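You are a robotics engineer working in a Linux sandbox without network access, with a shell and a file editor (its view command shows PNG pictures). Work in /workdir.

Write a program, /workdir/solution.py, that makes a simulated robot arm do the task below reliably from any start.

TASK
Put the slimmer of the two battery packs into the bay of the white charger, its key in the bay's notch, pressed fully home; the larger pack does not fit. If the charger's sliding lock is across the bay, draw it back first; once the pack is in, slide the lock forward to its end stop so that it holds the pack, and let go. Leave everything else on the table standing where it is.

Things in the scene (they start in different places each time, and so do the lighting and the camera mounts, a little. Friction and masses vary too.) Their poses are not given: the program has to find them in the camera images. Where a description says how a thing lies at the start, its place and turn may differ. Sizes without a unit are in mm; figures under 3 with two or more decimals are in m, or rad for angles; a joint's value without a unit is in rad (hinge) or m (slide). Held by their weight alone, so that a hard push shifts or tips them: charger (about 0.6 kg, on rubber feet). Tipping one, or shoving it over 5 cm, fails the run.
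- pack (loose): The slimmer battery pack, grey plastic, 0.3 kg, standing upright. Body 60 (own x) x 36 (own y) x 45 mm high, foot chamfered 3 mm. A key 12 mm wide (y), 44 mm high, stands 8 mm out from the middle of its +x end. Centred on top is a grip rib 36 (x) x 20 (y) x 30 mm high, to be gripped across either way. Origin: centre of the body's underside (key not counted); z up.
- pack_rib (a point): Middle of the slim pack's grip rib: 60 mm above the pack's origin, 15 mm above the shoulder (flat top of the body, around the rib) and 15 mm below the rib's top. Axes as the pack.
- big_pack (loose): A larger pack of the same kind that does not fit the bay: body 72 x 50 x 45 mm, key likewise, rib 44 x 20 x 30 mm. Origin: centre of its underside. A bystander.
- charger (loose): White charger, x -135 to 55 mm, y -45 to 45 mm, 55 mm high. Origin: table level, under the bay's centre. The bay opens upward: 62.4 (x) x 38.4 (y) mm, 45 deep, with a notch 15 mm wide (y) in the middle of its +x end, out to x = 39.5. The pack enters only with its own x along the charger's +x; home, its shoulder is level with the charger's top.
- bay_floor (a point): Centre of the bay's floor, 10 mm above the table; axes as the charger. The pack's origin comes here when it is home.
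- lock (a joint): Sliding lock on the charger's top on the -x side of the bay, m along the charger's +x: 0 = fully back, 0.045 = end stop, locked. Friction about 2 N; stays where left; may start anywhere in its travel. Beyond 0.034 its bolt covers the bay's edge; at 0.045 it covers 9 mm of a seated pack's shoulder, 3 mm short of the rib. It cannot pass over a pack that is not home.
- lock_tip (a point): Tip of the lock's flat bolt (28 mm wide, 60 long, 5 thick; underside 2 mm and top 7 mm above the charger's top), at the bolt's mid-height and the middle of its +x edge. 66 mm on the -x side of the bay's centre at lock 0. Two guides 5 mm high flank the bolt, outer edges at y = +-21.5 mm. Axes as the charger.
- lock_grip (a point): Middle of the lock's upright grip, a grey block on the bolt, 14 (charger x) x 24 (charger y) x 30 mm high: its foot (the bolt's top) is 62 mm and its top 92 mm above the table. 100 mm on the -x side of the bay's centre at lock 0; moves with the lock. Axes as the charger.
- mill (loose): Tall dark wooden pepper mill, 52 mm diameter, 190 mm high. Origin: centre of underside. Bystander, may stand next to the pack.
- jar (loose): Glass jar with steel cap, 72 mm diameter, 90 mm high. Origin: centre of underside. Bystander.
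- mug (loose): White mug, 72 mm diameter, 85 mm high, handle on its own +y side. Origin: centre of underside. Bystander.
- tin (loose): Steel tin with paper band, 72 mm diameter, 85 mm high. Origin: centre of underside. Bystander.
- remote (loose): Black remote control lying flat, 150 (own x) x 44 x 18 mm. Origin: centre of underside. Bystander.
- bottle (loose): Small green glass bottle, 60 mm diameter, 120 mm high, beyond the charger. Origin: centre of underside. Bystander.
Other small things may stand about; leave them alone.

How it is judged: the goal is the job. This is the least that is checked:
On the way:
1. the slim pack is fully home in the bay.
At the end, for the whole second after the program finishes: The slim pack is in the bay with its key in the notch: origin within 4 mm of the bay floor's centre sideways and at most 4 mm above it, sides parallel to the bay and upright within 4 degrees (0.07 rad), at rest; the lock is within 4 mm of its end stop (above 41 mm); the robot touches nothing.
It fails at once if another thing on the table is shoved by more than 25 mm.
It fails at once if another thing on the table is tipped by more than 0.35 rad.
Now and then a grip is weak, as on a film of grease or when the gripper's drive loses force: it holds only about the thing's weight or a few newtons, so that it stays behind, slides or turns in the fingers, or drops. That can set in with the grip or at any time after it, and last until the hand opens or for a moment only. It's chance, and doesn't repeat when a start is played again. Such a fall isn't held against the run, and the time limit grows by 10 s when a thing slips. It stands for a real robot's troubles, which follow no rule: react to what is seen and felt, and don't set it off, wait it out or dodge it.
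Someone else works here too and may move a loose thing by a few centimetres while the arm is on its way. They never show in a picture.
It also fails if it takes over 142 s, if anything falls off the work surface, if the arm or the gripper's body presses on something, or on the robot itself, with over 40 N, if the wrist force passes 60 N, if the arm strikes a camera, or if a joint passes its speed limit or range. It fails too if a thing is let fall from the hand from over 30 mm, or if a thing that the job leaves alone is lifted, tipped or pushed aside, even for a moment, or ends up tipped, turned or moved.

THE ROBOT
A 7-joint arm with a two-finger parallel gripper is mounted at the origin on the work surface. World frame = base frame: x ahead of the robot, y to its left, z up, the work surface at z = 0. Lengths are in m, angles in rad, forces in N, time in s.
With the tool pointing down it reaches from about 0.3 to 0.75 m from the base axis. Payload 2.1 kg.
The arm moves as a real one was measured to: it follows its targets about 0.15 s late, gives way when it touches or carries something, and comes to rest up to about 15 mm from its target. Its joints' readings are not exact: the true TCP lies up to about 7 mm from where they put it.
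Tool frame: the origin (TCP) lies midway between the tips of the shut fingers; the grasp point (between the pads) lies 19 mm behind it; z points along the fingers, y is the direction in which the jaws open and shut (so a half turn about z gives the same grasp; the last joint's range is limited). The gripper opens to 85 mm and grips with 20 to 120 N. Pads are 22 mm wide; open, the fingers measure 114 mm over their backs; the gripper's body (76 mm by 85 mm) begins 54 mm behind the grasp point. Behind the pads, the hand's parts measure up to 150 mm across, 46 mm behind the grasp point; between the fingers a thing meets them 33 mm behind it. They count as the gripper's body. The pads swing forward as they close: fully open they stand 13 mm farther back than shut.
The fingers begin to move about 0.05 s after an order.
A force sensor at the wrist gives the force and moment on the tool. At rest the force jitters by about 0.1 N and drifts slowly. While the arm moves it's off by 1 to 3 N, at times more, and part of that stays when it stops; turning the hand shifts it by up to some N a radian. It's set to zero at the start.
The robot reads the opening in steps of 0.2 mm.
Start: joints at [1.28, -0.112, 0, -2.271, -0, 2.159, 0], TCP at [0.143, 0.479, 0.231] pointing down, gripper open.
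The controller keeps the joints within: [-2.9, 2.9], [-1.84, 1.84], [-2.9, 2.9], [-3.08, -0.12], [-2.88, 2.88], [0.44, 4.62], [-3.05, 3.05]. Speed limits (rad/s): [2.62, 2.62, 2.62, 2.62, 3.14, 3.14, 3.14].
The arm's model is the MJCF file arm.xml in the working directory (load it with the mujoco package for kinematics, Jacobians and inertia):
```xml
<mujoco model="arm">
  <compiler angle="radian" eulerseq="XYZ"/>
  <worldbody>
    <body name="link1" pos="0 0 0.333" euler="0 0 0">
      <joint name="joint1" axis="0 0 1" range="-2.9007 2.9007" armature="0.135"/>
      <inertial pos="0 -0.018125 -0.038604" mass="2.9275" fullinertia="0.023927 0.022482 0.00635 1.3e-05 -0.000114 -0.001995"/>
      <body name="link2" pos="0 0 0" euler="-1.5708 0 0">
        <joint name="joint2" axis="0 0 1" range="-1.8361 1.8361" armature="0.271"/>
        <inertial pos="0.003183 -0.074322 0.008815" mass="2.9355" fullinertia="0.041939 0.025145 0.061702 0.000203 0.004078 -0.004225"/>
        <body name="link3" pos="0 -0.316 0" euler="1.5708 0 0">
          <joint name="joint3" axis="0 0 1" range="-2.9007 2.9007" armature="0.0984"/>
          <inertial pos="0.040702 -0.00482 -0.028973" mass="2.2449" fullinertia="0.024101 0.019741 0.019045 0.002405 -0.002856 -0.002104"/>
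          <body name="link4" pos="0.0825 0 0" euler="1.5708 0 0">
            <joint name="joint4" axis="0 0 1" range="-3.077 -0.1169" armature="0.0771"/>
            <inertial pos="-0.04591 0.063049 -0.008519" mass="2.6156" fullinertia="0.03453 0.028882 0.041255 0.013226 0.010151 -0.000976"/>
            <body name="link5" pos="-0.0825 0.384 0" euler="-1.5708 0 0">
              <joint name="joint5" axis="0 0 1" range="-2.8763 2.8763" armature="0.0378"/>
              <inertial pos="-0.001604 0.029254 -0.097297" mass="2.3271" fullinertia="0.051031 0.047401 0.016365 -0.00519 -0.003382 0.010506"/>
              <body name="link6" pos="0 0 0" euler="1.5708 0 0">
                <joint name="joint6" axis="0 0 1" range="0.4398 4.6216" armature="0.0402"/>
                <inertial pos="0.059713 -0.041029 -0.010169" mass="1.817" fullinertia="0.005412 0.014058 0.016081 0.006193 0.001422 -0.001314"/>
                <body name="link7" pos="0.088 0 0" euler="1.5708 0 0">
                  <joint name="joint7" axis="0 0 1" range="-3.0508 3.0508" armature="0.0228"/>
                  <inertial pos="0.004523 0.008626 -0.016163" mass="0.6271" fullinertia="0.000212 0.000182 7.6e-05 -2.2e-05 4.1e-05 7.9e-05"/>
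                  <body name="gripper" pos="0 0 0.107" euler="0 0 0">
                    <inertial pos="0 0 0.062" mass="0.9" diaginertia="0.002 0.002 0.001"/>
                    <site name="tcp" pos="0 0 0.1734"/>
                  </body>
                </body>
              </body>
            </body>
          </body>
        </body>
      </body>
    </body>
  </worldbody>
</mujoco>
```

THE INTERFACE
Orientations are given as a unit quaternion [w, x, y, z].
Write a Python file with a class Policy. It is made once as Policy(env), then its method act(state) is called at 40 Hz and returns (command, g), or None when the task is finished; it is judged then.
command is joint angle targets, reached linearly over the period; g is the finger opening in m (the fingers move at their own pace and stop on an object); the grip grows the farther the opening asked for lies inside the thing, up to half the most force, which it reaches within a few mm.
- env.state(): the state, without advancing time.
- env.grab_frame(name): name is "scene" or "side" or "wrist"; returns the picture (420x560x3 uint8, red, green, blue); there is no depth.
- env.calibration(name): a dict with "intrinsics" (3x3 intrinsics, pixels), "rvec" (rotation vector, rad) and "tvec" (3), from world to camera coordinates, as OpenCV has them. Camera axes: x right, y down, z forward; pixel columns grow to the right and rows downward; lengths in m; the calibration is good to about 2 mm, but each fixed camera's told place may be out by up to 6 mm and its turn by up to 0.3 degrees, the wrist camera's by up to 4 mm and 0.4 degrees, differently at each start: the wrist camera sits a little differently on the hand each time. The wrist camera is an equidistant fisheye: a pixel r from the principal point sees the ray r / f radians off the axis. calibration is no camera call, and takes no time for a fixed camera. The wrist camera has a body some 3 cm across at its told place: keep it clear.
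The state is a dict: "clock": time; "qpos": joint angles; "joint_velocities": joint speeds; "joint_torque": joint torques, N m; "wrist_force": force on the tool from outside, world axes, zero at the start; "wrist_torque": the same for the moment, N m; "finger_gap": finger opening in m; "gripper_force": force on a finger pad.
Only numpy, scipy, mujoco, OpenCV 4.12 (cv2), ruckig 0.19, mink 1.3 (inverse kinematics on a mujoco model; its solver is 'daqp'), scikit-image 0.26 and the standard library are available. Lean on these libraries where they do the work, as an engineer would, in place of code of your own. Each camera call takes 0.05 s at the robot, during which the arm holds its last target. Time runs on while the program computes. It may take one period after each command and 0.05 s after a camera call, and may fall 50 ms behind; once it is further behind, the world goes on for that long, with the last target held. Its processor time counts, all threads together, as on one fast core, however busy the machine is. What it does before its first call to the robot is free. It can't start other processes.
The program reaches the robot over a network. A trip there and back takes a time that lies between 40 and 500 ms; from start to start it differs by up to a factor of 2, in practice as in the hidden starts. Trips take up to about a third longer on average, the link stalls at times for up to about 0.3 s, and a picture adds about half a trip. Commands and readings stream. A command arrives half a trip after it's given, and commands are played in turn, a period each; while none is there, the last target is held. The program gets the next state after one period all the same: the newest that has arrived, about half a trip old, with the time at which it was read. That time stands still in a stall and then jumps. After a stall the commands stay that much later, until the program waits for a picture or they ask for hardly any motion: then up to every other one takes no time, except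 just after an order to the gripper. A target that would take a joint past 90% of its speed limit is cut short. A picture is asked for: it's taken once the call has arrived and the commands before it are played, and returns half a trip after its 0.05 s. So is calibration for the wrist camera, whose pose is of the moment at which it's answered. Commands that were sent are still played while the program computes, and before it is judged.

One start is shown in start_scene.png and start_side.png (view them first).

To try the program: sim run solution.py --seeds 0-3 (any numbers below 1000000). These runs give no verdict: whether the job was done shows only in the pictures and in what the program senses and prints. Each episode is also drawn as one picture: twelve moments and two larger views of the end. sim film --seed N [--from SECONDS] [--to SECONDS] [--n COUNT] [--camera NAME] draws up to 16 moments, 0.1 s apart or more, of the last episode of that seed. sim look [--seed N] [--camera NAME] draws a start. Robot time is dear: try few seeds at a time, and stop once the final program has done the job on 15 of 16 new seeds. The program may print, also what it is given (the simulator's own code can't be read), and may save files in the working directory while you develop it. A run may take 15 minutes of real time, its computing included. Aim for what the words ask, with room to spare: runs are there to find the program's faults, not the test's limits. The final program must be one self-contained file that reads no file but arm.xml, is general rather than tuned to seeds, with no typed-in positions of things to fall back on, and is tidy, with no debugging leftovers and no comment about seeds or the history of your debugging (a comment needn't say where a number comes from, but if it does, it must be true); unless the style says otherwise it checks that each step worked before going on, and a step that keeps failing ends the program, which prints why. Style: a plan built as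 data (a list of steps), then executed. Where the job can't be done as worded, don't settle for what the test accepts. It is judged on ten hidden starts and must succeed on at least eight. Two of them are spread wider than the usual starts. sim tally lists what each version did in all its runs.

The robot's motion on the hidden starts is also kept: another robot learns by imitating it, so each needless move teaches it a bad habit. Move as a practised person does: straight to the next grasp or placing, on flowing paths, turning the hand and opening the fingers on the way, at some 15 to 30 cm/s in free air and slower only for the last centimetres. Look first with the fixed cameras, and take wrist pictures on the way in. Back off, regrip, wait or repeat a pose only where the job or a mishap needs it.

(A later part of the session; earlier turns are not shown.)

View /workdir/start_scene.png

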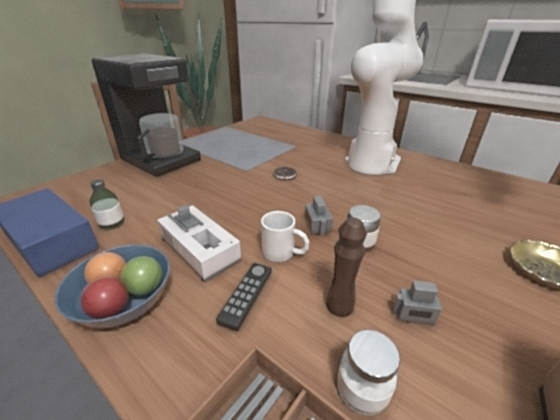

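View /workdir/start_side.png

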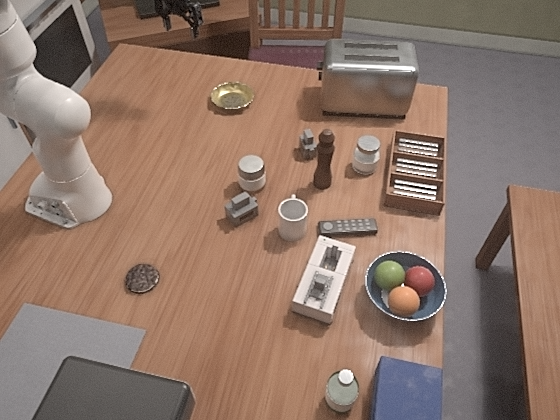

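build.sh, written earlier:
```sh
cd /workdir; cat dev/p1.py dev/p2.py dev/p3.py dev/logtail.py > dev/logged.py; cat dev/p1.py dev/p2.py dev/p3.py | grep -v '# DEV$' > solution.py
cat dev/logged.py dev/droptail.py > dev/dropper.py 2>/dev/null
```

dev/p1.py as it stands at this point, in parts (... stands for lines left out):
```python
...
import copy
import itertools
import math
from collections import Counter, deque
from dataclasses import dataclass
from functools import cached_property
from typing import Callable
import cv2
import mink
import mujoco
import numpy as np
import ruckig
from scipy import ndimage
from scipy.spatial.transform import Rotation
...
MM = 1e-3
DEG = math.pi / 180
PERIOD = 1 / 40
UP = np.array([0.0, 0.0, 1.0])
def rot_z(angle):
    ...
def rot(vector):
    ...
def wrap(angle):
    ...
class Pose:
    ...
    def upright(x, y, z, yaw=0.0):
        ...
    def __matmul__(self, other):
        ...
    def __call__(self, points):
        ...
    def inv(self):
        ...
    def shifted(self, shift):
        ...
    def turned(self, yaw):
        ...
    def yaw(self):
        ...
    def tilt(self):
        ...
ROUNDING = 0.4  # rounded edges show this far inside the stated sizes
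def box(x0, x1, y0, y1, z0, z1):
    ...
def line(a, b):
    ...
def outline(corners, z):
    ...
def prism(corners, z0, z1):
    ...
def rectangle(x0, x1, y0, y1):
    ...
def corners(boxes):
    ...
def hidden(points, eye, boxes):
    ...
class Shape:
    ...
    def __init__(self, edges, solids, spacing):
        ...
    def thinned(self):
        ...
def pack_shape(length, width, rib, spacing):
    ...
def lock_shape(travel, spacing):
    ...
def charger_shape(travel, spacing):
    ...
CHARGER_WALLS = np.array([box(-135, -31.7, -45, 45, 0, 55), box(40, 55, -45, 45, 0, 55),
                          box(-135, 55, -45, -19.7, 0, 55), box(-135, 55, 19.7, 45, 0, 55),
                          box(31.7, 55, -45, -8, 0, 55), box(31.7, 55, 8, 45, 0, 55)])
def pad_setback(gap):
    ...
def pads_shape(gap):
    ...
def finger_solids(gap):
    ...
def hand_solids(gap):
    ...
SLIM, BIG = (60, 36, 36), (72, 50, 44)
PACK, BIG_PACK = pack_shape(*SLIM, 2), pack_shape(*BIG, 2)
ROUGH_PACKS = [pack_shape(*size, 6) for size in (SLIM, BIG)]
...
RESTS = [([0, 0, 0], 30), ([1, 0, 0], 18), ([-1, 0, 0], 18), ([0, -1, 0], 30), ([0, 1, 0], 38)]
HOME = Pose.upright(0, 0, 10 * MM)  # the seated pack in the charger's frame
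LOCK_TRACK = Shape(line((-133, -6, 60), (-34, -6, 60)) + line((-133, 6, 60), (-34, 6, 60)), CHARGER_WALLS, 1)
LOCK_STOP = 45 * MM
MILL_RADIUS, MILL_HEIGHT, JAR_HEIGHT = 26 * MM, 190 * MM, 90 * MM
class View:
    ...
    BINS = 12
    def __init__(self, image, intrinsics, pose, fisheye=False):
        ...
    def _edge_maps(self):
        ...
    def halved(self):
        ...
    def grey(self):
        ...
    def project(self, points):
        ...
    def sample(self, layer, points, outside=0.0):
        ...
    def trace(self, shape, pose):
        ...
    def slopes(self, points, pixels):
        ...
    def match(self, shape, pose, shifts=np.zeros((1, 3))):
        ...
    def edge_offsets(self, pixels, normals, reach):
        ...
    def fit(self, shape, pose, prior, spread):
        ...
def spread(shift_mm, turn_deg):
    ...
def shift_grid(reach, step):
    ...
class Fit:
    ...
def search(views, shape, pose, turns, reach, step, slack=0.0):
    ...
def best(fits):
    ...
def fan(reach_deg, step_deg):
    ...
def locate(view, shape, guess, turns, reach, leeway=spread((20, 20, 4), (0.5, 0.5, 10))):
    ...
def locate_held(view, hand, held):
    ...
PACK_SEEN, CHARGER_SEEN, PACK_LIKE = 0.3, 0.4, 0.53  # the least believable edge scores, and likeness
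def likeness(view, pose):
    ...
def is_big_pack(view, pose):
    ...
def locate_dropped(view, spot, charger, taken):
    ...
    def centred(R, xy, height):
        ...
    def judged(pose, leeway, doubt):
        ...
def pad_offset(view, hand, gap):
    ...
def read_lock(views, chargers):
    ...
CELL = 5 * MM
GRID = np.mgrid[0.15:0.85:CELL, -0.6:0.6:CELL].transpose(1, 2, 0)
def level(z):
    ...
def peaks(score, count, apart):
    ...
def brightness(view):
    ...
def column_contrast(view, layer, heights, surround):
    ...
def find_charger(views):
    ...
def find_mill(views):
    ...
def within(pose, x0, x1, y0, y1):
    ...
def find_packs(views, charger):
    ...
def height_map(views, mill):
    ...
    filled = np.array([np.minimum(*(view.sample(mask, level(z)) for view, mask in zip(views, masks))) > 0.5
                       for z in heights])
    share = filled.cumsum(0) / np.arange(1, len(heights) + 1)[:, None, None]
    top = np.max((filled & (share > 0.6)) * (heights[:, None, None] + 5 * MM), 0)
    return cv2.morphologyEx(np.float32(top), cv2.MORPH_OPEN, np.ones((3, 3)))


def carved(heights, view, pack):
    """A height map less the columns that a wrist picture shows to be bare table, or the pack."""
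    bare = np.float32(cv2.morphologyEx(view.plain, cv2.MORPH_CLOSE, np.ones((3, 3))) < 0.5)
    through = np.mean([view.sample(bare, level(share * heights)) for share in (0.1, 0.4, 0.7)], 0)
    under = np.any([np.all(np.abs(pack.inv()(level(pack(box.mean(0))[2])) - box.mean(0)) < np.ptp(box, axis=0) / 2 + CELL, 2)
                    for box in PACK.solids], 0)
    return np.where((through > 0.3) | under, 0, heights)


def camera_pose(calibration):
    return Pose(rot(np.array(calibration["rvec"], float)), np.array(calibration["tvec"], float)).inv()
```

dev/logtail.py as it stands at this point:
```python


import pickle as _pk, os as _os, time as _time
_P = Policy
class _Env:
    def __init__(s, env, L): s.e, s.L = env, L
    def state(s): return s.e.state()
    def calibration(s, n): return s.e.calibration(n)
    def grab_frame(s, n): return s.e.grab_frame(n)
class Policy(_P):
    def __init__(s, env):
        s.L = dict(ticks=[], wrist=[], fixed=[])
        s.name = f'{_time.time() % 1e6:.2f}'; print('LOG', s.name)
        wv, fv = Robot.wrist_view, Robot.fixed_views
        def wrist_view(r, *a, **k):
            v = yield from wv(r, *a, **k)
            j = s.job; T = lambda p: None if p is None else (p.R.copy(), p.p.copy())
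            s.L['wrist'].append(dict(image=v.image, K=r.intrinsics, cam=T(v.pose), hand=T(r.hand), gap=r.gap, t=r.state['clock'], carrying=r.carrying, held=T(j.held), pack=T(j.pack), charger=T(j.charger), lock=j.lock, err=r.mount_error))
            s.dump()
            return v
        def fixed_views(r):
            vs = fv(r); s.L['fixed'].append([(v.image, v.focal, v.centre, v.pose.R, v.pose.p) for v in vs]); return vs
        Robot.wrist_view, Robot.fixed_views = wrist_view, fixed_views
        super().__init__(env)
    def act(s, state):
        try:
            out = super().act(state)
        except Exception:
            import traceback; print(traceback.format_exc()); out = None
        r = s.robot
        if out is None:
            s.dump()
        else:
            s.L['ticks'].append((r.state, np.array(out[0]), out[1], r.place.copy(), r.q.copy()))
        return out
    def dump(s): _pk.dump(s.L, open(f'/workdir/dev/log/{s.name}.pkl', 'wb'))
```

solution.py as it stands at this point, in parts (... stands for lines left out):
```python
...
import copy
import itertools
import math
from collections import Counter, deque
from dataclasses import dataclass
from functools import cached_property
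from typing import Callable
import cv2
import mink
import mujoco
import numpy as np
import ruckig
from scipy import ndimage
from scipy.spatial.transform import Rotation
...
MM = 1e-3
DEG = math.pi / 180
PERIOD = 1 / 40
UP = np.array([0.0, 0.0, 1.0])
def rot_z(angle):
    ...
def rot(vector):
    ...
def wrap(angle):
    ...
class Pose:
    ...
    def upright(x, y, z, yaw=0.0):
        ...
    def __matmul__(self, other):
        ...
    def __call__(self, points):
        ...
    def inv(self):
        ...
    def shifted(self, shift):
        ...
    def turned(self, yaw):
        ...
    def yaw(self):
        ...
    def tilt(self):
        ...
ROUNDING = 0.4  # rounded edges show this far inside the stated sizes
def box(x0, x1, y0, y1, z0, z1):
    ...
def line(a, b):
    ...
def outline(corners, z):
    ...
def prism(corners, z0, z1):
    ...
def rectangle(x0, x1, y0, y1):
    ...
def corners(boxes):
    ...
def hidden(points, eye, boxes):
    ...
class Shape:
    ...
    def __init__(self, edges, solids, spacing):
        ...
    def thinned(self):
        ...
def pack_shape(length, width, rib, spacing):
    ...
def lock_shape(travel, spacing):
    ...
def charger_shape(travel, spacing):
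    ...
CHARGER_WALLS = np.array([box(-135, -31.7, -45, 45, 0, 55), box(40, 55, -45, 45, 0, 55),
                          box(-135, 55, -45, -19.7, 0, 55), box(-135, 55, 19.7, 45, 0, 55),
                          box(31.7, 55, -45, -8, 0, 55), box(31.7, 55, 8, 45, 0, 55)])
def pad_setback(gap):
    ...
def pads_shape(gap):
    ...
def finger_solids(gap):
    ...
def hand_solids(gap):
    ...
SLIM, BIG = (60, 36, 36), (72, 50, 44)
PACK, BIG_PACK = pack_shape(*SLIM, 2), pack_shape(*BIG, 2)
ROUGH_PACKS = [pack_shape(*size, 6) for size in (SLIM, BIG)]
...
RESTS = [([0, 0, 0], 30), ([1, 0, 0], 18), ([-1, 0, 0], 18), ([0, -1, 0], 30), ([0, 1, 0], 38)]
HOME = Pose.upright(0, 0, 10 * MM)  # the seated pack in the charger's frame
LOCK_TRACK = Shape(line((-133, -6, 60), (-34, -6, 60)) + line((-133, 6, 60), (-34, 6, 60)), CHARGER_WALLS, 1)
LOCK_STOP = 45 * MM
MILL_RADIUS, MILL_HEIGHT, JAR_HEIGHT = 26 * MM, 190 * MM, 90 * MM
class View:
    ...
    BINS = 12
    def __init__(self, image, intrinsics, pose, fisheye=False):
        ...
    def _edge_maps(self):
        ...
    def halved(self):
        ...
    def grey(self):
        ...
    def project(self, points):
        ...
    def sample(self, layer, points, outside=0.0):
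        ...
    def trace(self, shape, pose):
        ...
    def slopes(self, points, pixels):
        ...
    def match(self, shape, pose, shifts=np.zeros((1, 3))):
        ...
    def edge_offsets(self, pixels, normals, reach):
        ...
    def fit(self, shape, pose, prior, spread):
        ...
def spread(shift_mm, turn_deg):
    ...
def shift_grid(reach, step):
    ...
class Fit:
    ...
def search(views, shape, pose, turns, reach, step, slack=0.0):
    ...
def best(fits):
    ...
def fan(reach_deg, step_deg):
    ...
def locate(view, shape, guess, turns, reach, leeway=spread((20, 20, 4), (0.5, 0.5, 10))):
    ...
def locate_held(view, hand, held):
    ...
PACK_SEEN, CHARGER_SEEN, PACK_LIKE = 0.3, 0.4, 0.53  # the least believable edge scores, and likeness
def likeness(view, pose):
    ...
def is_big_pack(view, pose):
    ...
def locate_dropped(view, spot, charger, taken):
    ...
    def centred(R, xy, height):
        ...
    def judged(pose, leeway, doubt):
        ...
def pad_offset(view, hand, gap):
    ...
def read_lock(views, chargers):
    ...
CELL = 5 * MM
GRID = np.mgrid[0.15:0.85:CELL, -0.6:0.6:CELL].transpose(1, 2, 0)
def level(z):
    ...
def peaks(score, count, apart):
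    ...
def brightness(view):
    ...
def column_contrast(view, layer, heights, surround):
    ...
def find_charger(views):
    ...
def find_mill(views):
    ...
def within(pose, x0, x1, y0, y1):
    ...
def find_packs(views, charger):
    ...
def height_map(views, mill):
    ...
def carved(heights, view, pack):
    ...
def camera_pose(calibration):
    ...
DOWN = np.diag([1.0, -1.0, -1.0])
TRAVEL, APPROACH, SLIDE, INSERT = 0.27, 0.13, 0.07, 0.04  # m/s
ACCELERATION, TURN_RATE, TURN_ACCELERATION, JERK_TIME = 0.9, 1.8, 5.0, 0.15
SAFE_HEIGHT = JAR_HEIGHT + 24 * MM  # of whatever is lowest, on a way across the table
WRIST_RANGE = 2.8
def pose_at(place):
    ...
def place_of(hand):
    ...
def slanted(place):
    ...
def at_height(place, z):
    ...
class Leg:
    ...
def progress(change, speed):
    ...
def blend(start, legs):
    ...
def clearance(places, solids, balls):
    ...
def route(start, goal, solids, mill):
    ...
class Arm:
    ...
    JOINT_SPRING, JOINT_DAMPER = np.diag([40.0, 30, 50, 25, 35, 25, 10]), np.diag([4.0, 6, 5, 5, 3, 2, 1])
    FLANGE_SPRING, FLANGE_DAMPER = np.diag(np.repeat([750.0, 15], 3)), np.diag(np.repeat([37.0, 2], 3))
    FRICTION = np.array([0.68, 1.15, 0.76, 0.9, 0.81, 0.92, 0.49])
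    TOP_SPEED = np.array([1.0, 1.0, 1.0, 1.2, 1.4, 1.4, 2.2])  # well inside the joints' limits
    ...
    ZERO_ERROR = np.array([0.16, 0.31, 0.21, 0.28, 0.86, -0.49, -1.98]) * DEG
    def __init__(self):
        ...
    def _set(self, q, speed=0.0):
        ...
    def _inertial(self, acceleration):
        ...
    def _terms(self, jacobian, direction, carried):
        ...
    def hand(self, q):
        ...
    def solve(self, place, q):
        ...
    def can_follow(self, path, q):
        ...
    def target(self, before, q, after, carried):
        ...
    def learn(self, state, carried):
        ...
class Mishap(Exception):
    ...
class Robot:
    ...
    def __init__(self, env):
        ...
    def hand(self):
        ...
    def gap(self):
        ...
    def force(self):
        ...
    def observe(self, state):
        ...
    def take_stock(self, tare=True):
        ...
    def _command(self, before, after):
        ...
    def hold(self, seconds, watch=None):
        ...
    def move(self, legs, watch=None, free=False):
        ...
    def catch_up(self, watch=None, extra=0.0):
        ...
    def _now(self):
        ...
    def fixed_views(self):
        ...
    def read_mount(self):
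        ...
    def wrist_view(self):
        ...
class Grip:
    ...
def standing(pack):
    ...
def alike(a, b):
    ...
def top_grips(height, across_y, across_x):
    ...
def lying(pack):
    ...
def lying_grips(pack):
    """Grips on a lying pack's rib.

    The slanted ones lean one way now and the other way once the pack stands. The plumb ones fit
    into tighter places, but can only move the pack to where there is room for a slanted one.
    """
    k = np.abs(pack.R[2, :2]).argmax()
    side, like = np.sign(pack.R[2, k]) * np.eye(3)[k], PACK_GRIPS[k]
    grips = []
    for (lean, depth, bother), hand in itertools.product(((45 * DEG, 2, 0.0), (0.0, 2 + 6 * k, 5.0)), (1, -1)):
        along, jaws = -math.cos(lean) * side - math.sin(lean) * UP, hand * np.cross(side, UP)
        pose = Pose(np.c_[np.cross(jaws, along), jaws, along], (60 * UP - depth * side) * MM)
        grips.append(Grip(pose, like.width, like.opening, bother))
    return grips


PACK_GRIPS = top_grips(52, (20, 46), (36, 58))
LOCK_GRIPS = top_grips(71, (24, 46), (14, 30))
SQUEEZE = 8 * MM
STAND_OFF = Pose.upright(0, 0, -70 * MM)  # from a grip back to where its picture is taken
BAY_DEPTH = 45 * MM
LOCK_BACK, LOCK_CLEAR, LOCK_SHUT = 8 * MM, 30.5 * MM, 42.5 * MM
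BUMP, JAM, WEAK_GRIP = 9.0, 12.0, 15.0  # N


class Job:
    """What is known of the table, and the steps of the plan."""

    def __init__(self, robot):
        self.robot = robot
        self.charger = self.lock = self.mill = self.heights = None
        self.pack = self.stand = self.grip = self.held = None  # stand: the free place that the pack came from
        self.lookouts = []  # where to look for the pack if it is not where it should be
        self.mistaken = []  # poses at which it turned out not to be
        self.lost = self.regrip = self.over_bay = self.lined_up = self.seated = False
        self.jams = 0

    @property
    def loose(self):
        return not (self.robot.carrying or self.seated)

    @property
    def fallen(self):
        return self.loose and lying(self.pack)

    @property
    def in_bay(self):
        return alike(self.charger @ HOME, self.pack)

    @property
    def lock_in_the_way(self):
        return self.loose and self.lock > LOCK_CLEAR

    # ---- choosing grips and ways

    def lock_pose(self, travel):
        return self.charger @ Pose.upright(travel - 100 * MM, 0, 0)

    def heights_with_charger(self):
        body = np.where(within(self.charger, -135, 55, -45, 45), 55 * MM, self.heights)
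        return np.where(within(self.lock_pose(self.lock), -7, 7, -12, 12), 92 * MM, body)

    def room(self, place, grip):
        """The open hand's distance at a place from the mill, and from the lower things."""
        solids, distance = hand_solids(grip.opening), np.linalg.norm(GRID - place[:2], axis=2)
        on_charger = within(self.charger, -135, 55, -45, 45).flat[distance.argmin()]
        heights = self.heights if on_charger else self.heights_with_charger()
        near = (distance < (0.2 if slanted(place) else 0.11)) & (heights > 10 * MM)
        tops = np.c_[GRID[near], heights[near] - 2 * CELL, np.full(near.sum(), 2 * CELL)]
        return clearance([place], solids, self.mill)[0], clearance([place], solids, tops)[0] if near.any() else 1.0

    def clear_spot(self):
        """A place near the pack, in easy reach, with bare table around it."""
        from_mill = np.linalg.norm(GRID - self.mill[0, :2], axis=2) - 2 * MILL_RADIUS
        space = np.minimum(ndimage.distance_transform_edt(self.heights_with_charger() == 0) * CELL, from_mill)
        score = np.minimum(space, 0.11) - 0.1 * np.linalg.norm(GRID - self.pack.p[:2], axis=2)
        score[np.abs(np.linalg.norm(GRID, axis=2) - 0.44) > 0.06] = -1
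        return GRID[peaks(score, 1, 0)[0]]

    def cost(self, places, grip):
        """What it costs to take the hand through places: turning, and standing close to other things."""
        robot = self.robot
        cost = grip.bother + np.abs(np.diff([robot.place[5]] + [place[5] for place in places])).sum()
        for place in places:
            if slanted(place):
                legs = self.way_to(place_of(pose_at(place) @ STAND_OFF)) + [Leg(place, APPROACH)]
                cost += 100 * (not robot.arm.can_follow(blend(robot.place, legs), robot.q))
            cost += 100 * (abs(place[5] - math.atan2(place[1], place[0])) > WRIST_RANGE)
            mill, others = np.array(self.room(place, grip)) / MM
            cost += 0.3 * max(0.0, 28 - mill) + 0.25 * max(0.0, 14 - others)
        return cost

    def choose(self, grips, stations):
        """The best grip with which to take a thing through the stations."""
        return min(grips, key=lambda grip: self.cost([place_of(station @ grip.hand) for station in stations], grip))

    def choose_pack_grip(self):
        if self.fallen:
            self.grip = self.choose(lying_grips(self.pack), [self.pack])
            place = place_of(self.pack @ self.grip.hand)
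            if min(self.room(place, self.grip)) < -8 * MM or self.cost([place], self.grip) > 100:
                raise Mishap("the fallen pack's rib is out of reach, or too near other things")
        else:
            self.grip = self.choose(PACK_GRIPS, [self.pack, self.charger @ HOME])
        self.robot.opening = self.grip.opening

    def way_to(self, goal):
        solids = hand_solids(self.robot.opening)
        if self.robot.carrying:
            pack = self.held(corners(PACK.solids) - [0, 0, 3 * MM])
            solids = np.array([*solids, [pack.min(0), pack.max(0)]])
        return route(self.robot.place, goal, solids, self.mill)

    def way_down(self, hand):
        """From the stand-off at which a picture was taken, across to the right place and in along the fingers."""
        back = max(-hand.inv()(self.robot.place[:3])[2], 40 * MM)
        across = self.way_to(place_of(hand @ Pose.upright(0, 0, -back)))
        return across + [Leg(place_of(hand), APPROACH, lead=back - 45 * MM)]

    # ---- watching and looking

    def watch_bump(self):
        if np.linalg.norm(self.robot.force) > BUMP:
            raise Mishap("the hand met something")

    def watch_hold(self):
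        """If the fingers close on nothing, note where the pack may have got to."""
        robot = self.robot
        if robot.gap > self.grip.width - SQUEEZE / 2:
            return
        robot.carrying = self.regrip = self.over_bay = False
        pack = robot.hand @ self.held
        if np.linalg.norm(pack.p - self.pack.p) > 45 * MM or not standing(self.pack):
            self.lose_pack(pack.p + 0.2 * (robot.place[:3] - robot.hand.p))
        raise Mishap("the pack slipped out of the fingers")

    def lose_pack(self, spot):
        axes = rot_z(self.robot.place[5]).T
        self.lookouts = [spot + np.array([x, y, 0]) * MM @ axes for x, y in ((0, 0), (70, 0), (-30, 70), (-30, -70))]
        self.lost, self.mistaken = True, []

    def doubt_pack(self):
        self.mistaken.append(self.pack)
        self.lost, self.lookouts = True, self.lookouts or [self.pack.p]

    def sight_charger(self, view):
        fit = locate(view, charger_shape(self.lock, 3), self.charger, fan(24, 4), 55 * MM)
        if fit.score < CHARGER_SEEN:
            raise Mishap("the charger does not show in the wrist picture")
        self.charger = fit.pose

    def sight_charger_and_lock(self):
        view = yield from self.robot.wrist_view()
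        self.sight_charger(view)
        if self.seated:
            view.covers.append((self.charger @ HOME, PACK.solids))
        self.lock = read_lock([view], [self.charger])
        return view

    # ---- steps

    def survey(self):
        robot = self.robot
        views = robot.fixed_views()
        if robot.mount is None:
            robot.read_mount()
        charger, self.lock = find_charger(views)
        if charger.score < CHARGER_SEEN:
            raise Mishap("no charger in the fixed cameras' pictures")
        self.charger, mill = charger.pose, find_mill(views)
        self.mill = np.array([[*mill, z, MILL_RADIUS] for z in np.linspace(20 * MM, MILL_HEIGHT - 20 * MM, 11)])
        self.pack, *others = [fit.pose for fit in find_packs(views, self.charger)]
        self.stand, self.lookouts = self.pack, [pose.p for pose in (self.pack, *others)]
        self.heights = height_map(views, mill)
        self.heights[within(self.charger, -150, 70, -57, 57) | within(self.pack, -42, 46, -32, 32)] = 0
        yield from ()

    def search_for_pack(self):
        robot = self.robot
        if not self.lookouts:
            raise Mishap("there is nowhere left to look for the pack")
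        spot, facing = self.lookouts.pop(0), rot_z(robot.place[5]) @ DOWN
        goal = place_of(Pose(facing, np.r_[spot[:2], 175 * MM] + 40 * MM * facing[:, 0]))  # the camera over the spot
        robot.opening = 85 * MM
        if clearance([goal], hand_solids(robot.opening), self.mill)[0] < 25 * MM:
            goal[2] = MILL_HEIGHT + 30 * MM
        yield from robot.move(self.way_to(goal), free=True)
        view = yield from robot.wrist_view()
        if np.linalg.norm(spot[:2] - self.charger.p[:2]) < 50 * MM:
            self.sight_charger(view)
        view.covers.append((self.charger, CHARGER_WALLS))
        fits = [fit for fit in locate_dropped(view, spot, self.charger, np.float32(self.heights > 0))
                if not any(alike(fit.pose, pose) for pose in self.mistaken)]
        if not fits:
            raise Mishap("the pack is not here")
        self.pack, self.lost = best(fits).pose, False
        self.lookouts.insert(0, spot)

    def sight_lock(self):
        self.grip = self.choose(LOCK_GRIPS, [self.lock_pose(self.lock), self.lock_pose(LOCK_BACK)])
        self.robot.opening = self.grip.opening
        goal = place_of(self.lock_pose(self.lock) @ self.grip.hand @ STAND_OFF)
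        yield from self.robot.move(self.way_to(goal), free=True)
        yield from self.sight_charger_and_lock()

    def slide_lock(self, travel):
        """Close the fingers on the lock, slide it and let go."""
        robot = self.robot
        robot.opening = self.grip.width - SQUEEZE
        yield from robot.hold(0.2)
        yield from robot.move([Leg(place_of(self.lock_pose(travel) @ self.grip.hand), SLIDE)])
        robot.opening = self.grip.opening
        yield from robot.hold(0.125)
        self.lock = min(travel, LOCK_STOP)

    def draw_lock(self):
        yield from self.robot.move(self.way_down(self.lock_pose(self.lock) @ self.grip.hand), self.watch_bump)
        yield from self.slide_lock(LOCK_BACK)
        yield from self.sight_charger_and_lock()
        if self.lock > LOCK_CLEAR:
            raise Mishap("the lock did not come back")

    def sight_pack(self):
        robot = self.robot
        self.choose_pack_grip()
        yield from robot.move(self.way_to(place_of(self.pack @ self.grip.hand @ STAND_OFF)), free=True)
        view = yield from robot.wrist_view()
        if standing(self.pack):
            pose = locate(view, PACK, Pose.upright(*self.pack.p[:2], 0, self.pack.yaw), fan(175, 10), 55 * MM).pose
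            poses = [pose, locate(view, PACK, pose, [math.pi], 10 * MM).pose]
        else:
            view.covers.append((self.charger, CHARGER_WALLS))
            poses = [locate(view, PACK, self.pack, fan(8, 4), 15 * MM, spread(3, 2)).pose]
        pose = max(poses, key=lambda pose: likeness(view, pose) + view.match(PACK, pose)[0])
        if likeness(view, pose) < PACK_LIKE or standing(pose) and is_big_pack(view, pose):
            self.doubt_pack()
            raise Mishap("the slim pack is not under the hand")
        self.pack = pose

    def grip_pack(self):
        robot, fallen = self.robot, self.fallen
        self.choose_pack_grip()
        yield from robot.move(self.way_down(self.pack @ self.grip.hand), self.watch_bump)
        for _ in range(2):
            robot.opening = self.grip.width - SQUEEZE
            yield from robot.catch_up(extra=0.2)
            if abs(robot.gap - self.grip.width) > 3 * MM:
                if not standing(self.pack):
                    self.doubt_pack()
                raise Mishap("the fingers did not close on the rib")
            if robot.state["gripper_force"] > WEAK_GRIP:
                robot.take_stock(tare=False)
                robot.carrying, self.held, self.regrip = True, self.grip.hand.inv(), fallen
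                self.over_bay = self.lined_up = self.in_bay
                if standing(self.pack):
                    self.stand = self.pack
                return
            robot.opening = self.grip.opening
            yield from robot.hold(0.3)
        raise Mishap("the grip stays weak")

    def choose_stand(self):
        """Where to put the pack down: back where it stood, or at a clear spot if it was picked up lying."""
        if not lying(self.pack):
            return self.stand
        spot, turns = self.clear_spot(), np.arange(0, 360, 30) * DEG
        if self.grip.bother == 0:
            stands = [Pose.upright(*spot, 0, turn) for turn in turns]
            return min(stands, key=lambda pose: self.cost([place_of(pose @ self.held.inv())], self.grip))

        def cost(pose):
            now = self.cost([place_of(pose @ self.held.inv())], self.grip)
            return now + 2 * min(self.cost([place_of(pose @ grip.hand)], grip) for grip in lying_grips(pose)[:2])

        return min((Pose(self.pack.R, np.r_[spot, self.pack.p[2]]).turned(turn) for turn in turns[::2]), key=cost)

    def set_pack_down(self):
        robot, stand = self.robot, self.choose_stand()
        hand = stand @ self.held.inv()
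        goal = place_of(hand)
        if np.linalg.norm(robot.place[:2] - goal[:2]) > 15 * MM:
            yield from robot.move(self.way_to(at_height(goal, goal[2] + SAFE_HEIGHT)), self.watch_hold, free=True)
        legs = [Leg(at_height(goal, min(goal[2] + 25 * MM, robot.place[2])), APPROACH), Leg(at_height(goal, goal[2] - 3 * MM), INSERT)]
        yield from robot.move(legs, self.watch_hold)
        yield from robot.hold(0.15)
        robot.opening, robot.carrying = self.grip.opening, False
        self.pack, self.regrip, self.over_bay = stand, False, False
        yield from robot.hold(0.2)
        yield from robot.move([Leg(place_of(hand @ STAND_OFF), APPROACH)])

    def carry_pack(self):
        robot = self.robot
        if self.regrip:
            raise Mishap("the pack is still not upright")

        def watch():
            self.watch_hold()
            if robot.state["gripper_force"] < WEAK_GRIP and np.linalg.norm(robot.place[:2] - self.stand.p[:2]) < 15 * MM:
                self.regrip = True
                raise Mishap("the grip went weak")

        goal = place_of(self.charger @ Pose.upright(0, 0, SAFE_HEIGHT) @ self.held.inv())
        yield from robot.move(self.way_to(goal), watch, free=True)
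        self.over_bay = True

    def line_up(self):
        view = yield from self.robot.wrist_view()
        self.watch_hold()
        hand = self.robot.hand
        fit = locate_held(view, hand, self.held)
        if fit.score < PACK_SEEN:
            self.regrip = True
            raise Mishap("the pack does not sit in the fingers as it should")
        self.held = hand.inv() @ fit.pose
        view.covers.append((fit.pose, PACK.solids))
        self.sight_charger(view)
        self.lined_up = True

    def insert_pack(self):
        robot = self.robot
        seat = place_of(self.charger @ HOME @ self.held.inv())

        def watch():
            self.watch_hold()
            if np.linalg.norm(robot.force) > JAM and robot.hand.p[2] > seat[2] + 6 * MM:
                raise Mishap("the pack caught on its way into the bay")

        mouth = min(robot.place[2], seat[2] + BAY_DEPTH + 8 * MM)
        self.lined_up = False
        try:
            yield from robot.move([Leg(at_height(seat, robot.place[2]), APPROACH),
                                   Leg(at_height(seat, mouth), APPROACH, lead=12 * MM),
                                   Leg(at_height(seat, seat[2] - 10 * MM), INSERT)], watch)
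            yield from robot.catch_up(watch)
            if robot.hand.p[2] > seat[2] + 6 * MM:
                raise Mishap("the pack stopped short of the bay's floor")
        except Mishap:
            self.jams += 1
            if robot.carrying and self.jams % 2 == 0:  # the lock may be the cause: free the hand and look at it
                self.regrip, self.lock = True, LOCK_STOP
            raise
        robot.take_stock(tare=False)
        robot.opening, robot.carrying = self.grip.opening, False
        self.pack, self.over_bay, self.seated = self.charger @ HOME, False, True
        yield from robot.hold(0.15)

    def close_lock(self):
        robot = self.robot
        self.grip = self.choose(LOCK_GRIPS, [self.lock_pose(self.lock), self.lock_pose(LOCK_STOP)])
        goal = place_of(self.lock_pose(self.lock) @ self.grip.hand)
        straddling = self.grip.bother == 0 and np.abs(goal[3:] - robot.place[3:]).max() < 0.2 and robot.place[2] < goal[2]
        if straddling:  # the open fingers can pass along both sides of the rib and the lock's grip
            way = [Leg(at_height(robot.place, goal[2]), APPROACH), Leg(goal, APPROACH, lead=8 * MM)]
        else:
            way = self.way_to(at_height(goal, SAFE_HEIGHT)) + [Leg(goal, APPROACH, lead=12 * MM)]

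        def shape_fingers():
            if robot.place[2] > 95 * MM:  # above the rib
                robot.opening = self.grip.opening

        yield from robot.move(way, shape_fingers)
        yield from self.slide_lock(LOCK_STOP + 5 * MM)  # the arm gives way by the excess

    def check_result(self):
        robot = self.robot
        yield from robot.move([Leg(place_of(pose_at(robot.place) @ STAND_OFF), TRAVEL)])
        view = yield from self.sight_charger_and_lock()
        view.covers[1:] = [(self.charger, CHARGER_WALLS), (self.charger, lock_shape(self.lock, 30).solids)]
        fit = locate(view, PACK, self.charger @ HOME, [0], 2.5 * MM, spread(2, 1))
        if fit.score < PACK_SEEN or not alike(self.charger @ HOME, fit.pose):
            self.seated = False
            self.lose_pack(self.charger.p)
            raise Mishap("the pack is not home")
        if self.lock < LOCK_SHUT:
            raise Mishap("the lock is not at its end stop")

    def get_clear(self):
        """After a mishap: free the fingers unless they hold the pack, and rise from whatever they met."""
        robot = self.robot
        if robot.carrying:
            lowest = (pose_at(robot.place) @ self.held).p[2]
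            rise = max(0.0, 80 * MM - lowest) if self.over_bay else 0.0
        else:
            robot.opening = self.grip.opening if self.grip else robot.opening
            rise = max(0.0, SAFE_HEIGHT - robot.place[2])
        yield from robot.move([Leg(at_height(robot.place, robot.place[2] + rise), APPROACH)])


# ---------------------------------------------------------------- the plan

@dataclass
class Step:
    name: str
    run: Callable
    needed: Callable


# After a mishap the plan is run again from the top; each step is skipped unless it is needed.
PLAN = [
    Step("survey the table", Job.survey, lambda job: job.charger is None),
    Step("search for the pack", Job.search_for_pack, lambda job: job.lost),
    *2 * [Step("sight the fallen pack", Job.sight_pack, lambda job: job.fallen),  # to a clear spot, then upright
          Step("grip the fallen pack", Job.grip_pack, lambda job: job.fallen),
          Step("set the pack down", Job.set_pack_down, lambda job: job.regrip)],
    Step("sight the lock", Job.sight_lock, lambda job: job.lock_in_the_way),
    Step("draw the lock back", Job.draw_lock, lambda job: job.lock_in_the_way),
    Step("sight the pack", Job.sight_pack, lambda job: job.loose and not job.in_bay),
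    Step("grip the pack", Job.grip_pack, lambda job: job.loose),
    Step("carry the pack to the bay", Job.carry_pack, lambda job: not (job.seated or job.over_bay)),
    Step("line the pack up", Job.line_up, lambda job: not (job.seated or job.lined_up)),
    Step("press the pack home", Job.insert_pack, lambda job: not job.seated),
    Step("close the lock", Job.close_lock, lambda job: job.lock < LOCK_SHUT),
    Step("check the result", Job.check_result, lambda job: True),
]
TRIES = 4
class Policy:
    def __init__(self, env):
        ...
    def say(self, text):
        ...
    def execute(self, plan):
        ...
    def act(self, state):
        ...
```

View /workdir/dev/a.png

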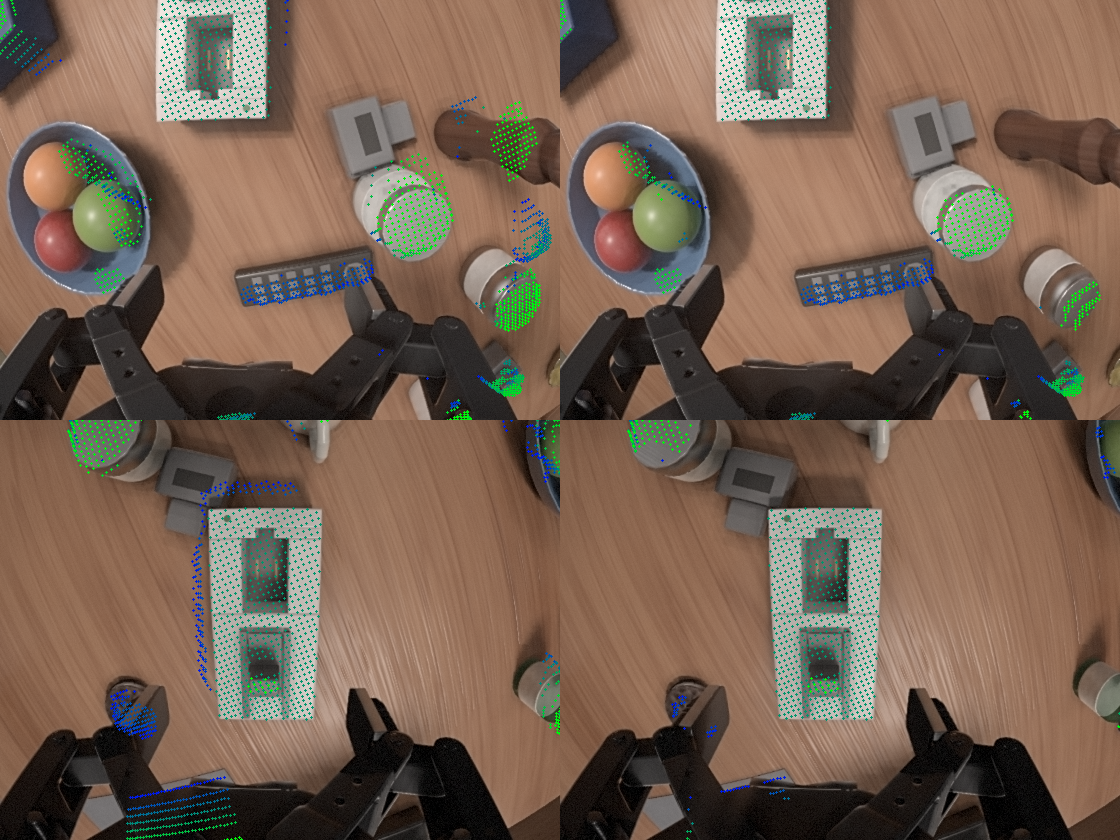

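```bash
cd /workdir && python - <<'E'
import re
s=open('/workdir/dev/p1.py').read()
a=s.index('def carved(');b=s.index('def camera_pose(')
open('/workdir/dev/p1.py','w').write(s[:a]+s[b:])
s=open('/workdir/dev/logtail.py').read()
s=s.replace("f'{_time.time() % 1e6:.2f}'","f'{_time.time() % 1e6:.5f}'")
open('/workdir/dev/logtail.py','w').write(s)
E
cat > dev/toptail.py <<'E'

def _topple(job):
    r = job.robot; job.toppled = True
    k = int(abs(job.stand.p[0]) * 1e5) % 4
    spot = job.clear_spot()
    axis = job.pack.R @ np.array([[1, 0, 0], [-1, 0, 0], [1, 0, 0], [0, -1, 0]][k])
    print('  TOPPLE', k, spot)
    pose = Pose(rot(axis * [42, 42, 42, 52][k] * DEG) @ job.pack.R, np.r_[spot, 0.030])
    goal = place_of(pose @ job.held.inv())
    yield from r.move(job.way_to(at_height(goal, 0.2)) + [Leg(goal, APPROACH)])
    yield from r.hold(0.3)
    r.opening = 85 * MM
    yield from r.hold(0.1)
    yield from r.move([Leg(place_of(pose_at(goal) @ STAND_OFF), TRAVEL), Leg(np.r_[goal[:2], .2, 0, 0, goal[5]], TRAVEL)])
    r.carrying = False
    job.lose_pack(np.r_[spot, 0])
    raise Mishap('toppled')
PLAN.insert([s.name for s in PLAN].index('carry the pack to the bay'), Step('topple', _topple, lambda j: not hasattr(j, 'toppled')))
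E
echo 'cat dev/logged.py dev/toptail.py > dev/toppler.py' >> dev/build.sh; sh dev/build.sh; sim run dev/toppler.py --seeds 15,19,21,22 2>&1 | cut -c1-200
```

```text
seed 15: ran (15.02 s, 0.68 s of it while the program computed)
  peaks (forces smoothed over 0.04 s; joint_speed as a share of its limit): {'wrist_N': 4.5, 'joint_speed': 0.45}
  printed:
    LOG 215624.08839
      0.0 s  survey the table
      survey [ 0.659 -0.16   0.   ] 66 lock 0.01825 pack [0.653 0.201 0.   ] 52 mill [ 0.455 -0.005] trip 0.6154550000000001
      1.8 s  sight the pack
      pack [653.8 202.2  -2.3] 54.4 [ 0.3 -0.4] [0.96, 0.81] mount [ 1.   3.1 -4.4]
      5.8 s  grip the pack
      grip [ 0.9  0.5 -1. ] 0.019032 62 [ 0.1 -0.3 -2. ] room [0.162 0.079]
      8.0 s  topple
      TOPPLE 3 [0.345 0.29 ]
     12.3 s  mishap: the way is out of the arm's reach
     12.3 s  carry the pack to the bay
     12.6 s  mishap: the pack slipped out of the fingers
     13.2 s  search for the pack
     13.2 s  mishap: the way is out of the arm's reach
     13.2 s  search for the pack
     13.2 s  mishap: the way is out of the arm's reach
     13.2 s  search for the pack
     13.2 s  mishap: the way is out of the arm's reach
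     13.2 s  search for the pack
     13.2 s  mishap: the way is out of the arm's reach
     13.2 s  giving up: 'search for the pack' failed 4 times, last because the way is out of the arm's reach
seed 19: ran (41.64 s, 2.08 s of it while the program computed)
  peaks (forces smoothed over 0.04 s; joint_speed as a share of its limit): {'wrist_N': 12.49, 'joint_speed': 0.7}
  printed:
    LOG 215623.97675
      0.0 s  survey the table
      survey [ 0.462 -0.102  0.   ] 66 lock 0.01975 pack [0.48  0.398 0.   ] -113 mill [0.585 0.2  ] trip 0.6345449999999999
      1.8 s  sight the pack
      pack [479.6 398.2   1.7] -112.8 [-0.1  0.1] [0.82, 0.88] mount [ 2.2  1.4 -2.1]
      5.0 s  grip the pack
      grip [0.3 0.4 0.6] 0.01872 61 [-0.7 -0.2 -0.4] room [0.135 0.032]
      7.0 s  topple
      TOPPLE 0 [0.365 0.34 ]
     11.6 s  mishap: toppled
     11.6 s  search for the pack
      found [341.5 348.3  20.9] [ 0.02 -1.   -0.04] 67 0.66
     13.2 s  sight the fallen pack
      pack [343.6 353.8  22.1] 67.6 [-52.9  21.9] [0.63] mount [ 2.2  1.4 -2.1]
     16.8 s  grip the fallen pack
      grip [-0.6 -0.2  0.8] 0.034319999999999996 62 [-0.9 -1.2  3.4] room [0.311 0.14 ]
     18.6 s  set the pack down
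     24.5 s  sight the pack
      pack [344.  351.9   1.8] -118.5 [-0.4  0.3] [0.88, 0.84] mount [ 2.2  1.4 -2.1]
     27.2 s  grip the pack
      grip [0.3 0.5 0.6] 0.01872 60 [-0.1  0.1 -0.1] room [0.19 1.  ]
     29.2 s  carry the pack to the bay
     31.9 s  line the pack up
      held [-1.8  0.3 -3. ] [0.5 0.1 0.2] 0.47
      charger [ 4.632e+02 -1.002e+02  2.000e-01] 66.5 [-0.1 -0.1] 0.7
     32.8 s  press the pack home
      seat [ 1.4  0.3 -0.5] [-3.5  1.7 13.4]
     36.2 s  close the lock
     38.3 s  check the result
      charger [463.4 -99.5   0. ] 66.4 [ 0.  -0.1] 0.77
      lock 0.04525
      seated [ 1.6 -1.5 12. ] 0.46
     40.0 s  done: the pack is home and locked
seed 21: ran (18.02 s, 0.76 s of it while the program computed)
  peaks (forces smoothed over 0.04 s; joint_speed as a share of its limit): {'wrist_N': 8.02, 'joint_speed': 0.36}
  printed:
    LOG 215624.16751
      0.0 s  survey the table
      survey [ 0.603 -0.214  0.   ] 68 lock 0.0 pack [0.479 0.184 0.   ] 131 mill [0.45  0.055] trip 0.41420499999999993
      1.2 s  sight the pack
      pack [483.3 186.9  -0.8] 133.3 [-0.3 -0.4] [0.94, 0.86] mount [ 0.  -0.7 -3.2]
      4.4 s  grip the pack
      grip [0.5 0.7 0.5] 0.018876 60 [ 0.1 -0.4  1.2] room [0.043 0.017]
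      6.1 s  topple
      TOPPLE 1 [0.35  0.295]
      6.1 s  mishap: the way is out of the arm's reach
      6.1 s  carry the pack to the bay
      8.8 s  line the pack up
      held [ 0.6 -0.5 -1.6] [-0.5  0.5 -0.1] 0.51
      charger [ 6.05e+02 -2.12e+02 -1.00e-01] 68.6 [0.  0.1] 0.76
      9.5 s  press the pack home
      seat [ 0.1 -0.2 -1.4] [-1.2  0.8  7.5]
     12.6 s  close the lock
     15.1 s  check the result
      charger [ 604.9 -211.4   -0.9] 68.4 [0.2 0.3] 0.77
      lock 0.0455
      seated [ 0.4  1.2 10.9] 0.55
     16.5 s  done: the pack is home and locked
seed 22: ran (29.73 s, 1.52 s of it while the program computed)
  peaks (forces smoothed over 0.04 s; joint_speed as a share of its limit): {'wrist_N': 8.98, 'joint_speed': 0.54}
  printed:
    LOG 215624.14140
      0.0 s  survey the table
      survey [ 0.595 -0.104  0.   ] 100 lock 0.02525 pack [0.563 0.104 0.   ] 90 mill [0.6  0.03] trip 0.6059099999999998
      1.8 s  sight the pack
      pack [566.7  97.5  -4. ] 83.9 [0.2 0.4] [0.95, 0.82] mount [ 2.6 -1.  -1.7]
      5.9 s  grip the pack
      grip [-0.3  0.4  0.8] 0.019032 59 [-0.3  0.3 -0.3] room [-0.006 -0.01 ]
      7.9 s  topple
      TOPPLE 3 [ 0.43  -0.085]
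     12.9 s  mishap: toppled
     12.9 s  search for the pack
      found [436.  -71.9  -2.2] [-0.01 -0.01  1.  ] 84 0.97
     14.6 s  sight the pack
      pack [435.5 -71.3  -2.3] 84.0 [0.1 0.2] [0.92, 0.79] mount [ 2.6 -1.  -1.7]
     16.8 s  grip the pack
      grip [-0.2  0.5  0.2] 0.018876 59 [ 0.4 -0.1  1.2] room [0.103 0.059]
     18.7 s  carry the pack to the bay
     20.3 s  line the pack up
      held [ 0.1 -0.4 -0.1] [-0.4  0.5 -0.1] 0.54
      charger [ 5.989e+02 -1.083e+02 -1.000e-01] 101.0 [0.1 0.2] 0.81
     21.2 s  press the pack home
      seat [ 0.2 -0.  -1.7] [-1.1  0.9  7.6]
     24.4 s  close the lock
     26.4 s  check the result
      charger [ 598.4 -108.    -1.2] 100.9 [-0.   0.3] 0.8
      lock 0.0455
      seated [-0.8  1.6 12. ] 0.55
     28.1 s  done: the pack is home and locked
seed 15 drawn, picture: /workdir/pics/film_72_15.png
seed 19 drawn, picture: /workdir/pics/film_72_19.png
seed 21 drawn, picture: /workdir/pics/film_72_21.png
seed 22 drawn, picture: /workdir/pics/film_72_22.png
4 run
```

```bash
cd /workdir && sim tally | tail -4; sim film --seed 22 --from 5 --to 10 --n 12 --camera side; python - <<'E'
import sys;sys.path[:0]=['dev','.']
from solution import *
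A=Arm()
for z in (.05,.125,.17,.28):
  for r in (.28,.3,.65,.7,.72,.75,.78):
    q=np.array([0,.3,0,-2,0,2.3,0.])
    for t in np.linspace(0,1,20): q=A.solve(np.r_[.5+(r-.5)*t,0,z,0,0,0],q)
    print(z,r,q.round(2),(np.linalg.norm(A.hand(q).p-[r,0,z])*1e3).round(1))
E
```

```text
version 8, dev/dropper.py: 8 runs, on seeds 13-20; peak wrist force 9 N, highest fall 86 mm, largest shift of a thing to be left alone 27 mm
version 9, dev/dropper.py: 4 runs, on seeds 13,15-16,19; peak wrist force 6 N, highest fall 149 mm, largest shift of a thing to be left alone 38 mm
version 10, dev/toppler.py: 4 runs, on seeds 15,19,21-22; peak wrist force 12 N, highest fall 4 mm, largest shift of a thing to be left alone 0 mm
The program as it stands hasn't run.
picture: /workdir/pics/part_3_22.png
0.05 0.28 [-0.01 -0.31  0.   -3.08 -0.01  2.77  0.03] 5.7
0.05 0.3 [-0.01 -0.27 -0.   -3.04 -0.01  2.78  0.03] 0.0
0.05 0.65 [-0.01  0.56 -0.   -1.83 -0.02  2.4   0.04] 0.0
0.05 0.7 [-0.01  0.7  -0.   -1.58 -0.02  2.29  0.04] 0.0
0.05 0.72 [-0.01  0.76 -0.   -1.47 -0.02  2.25  0.04] 0.0
0.05 0.75 [-0.01  0.87 -0.   -1.28 -0.02  2.16  0.04] 0.0
0.05 0.78 [-0.    1.01 -0.   -1.03 -0.02  2.05  0.04] 0.0
0.125 0.28 [-0.01 -0.66 -0.   -3.06 -0.01  2.41  0.03] 0.0
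0.125 0.3 [-0.01 -0.57 -0.   -3.01 -0.01  2.44  0.03] 0.0
0.125 0.65 [-0.01  0.44 -0.   -1.81 -0.02  2.26  0.04] 0.0
0.125 0.7 [-0.01  0.59 -0.   -1.56 -0.02  2.16  0.04] 0.0
0.125 0.72 [-0.01  0.66 -0.   -1.45 -0.02  2.12  0.04] 0.0
0.125 0.75 [-0.01  0.77 -0.   -1.25 -0.02  2.03  0.04] 0.0
0.125 0.78 [-0.    0.92 -0.   -0.99 -0.02  1.92  0.04] 0.0
0.17 0.28 [-0.01 -0.79 -0.   -3.   -0.01  2.22  0.03] 0.0
0.17 0.3 [-0.01 -0.7  -0.   -2.95 -0.01  2.26  0.03] 0.0
0.17 0.65 [-0.01  0.38 -0.   -1.77 -0.02  2.17  0.04] 0.0
0.17 0.7 [-0.01  0.54 -0.   -1.52 -0.02  2.07  0.04] 0.0
0.17 0.72 [-0.01  0.61 -0.   -1.41 -0.02  2.03  0.04] 0.0
0.17 0.75 [-0.01  0.73 -0.   -1.2  -0.02  1.95  0.04] 0.0
0.17 0.78 [-0.    0.9  -0.   -0.92 -0.02  1.82  0.04] 0.0
0.28 0.28 [-0.01 -0.92 -0.   -2.78 -0.01  1.87  0.03] 0.0
0.28 0.3 [-0.01 -0.84 -0.   -2.74 -0.01  1.91  0.03] 0.0
0.28 0.65 [-0.01  0.3  -0.   -1.61 -0.02  1.92  0.04] 0.0
0.28 0.7 [-0.01  0.48 -0.   -1.34 -0.02  1.83  0.04] 0.0
0.28 0.72 [-0.01  0.56 -0.   -1.21 -0.02  1.78  0.04] 0.0
0.28 0.75 [-0.    0.72 -0.   -0.94 -0.02  1.67  0.04] 0.0
0.28 0.78 [-0.    0.71 -0.   -0.98 -0.02  1.71  0.04] 32.1
```

View /workdir/pics/part_3_22.png

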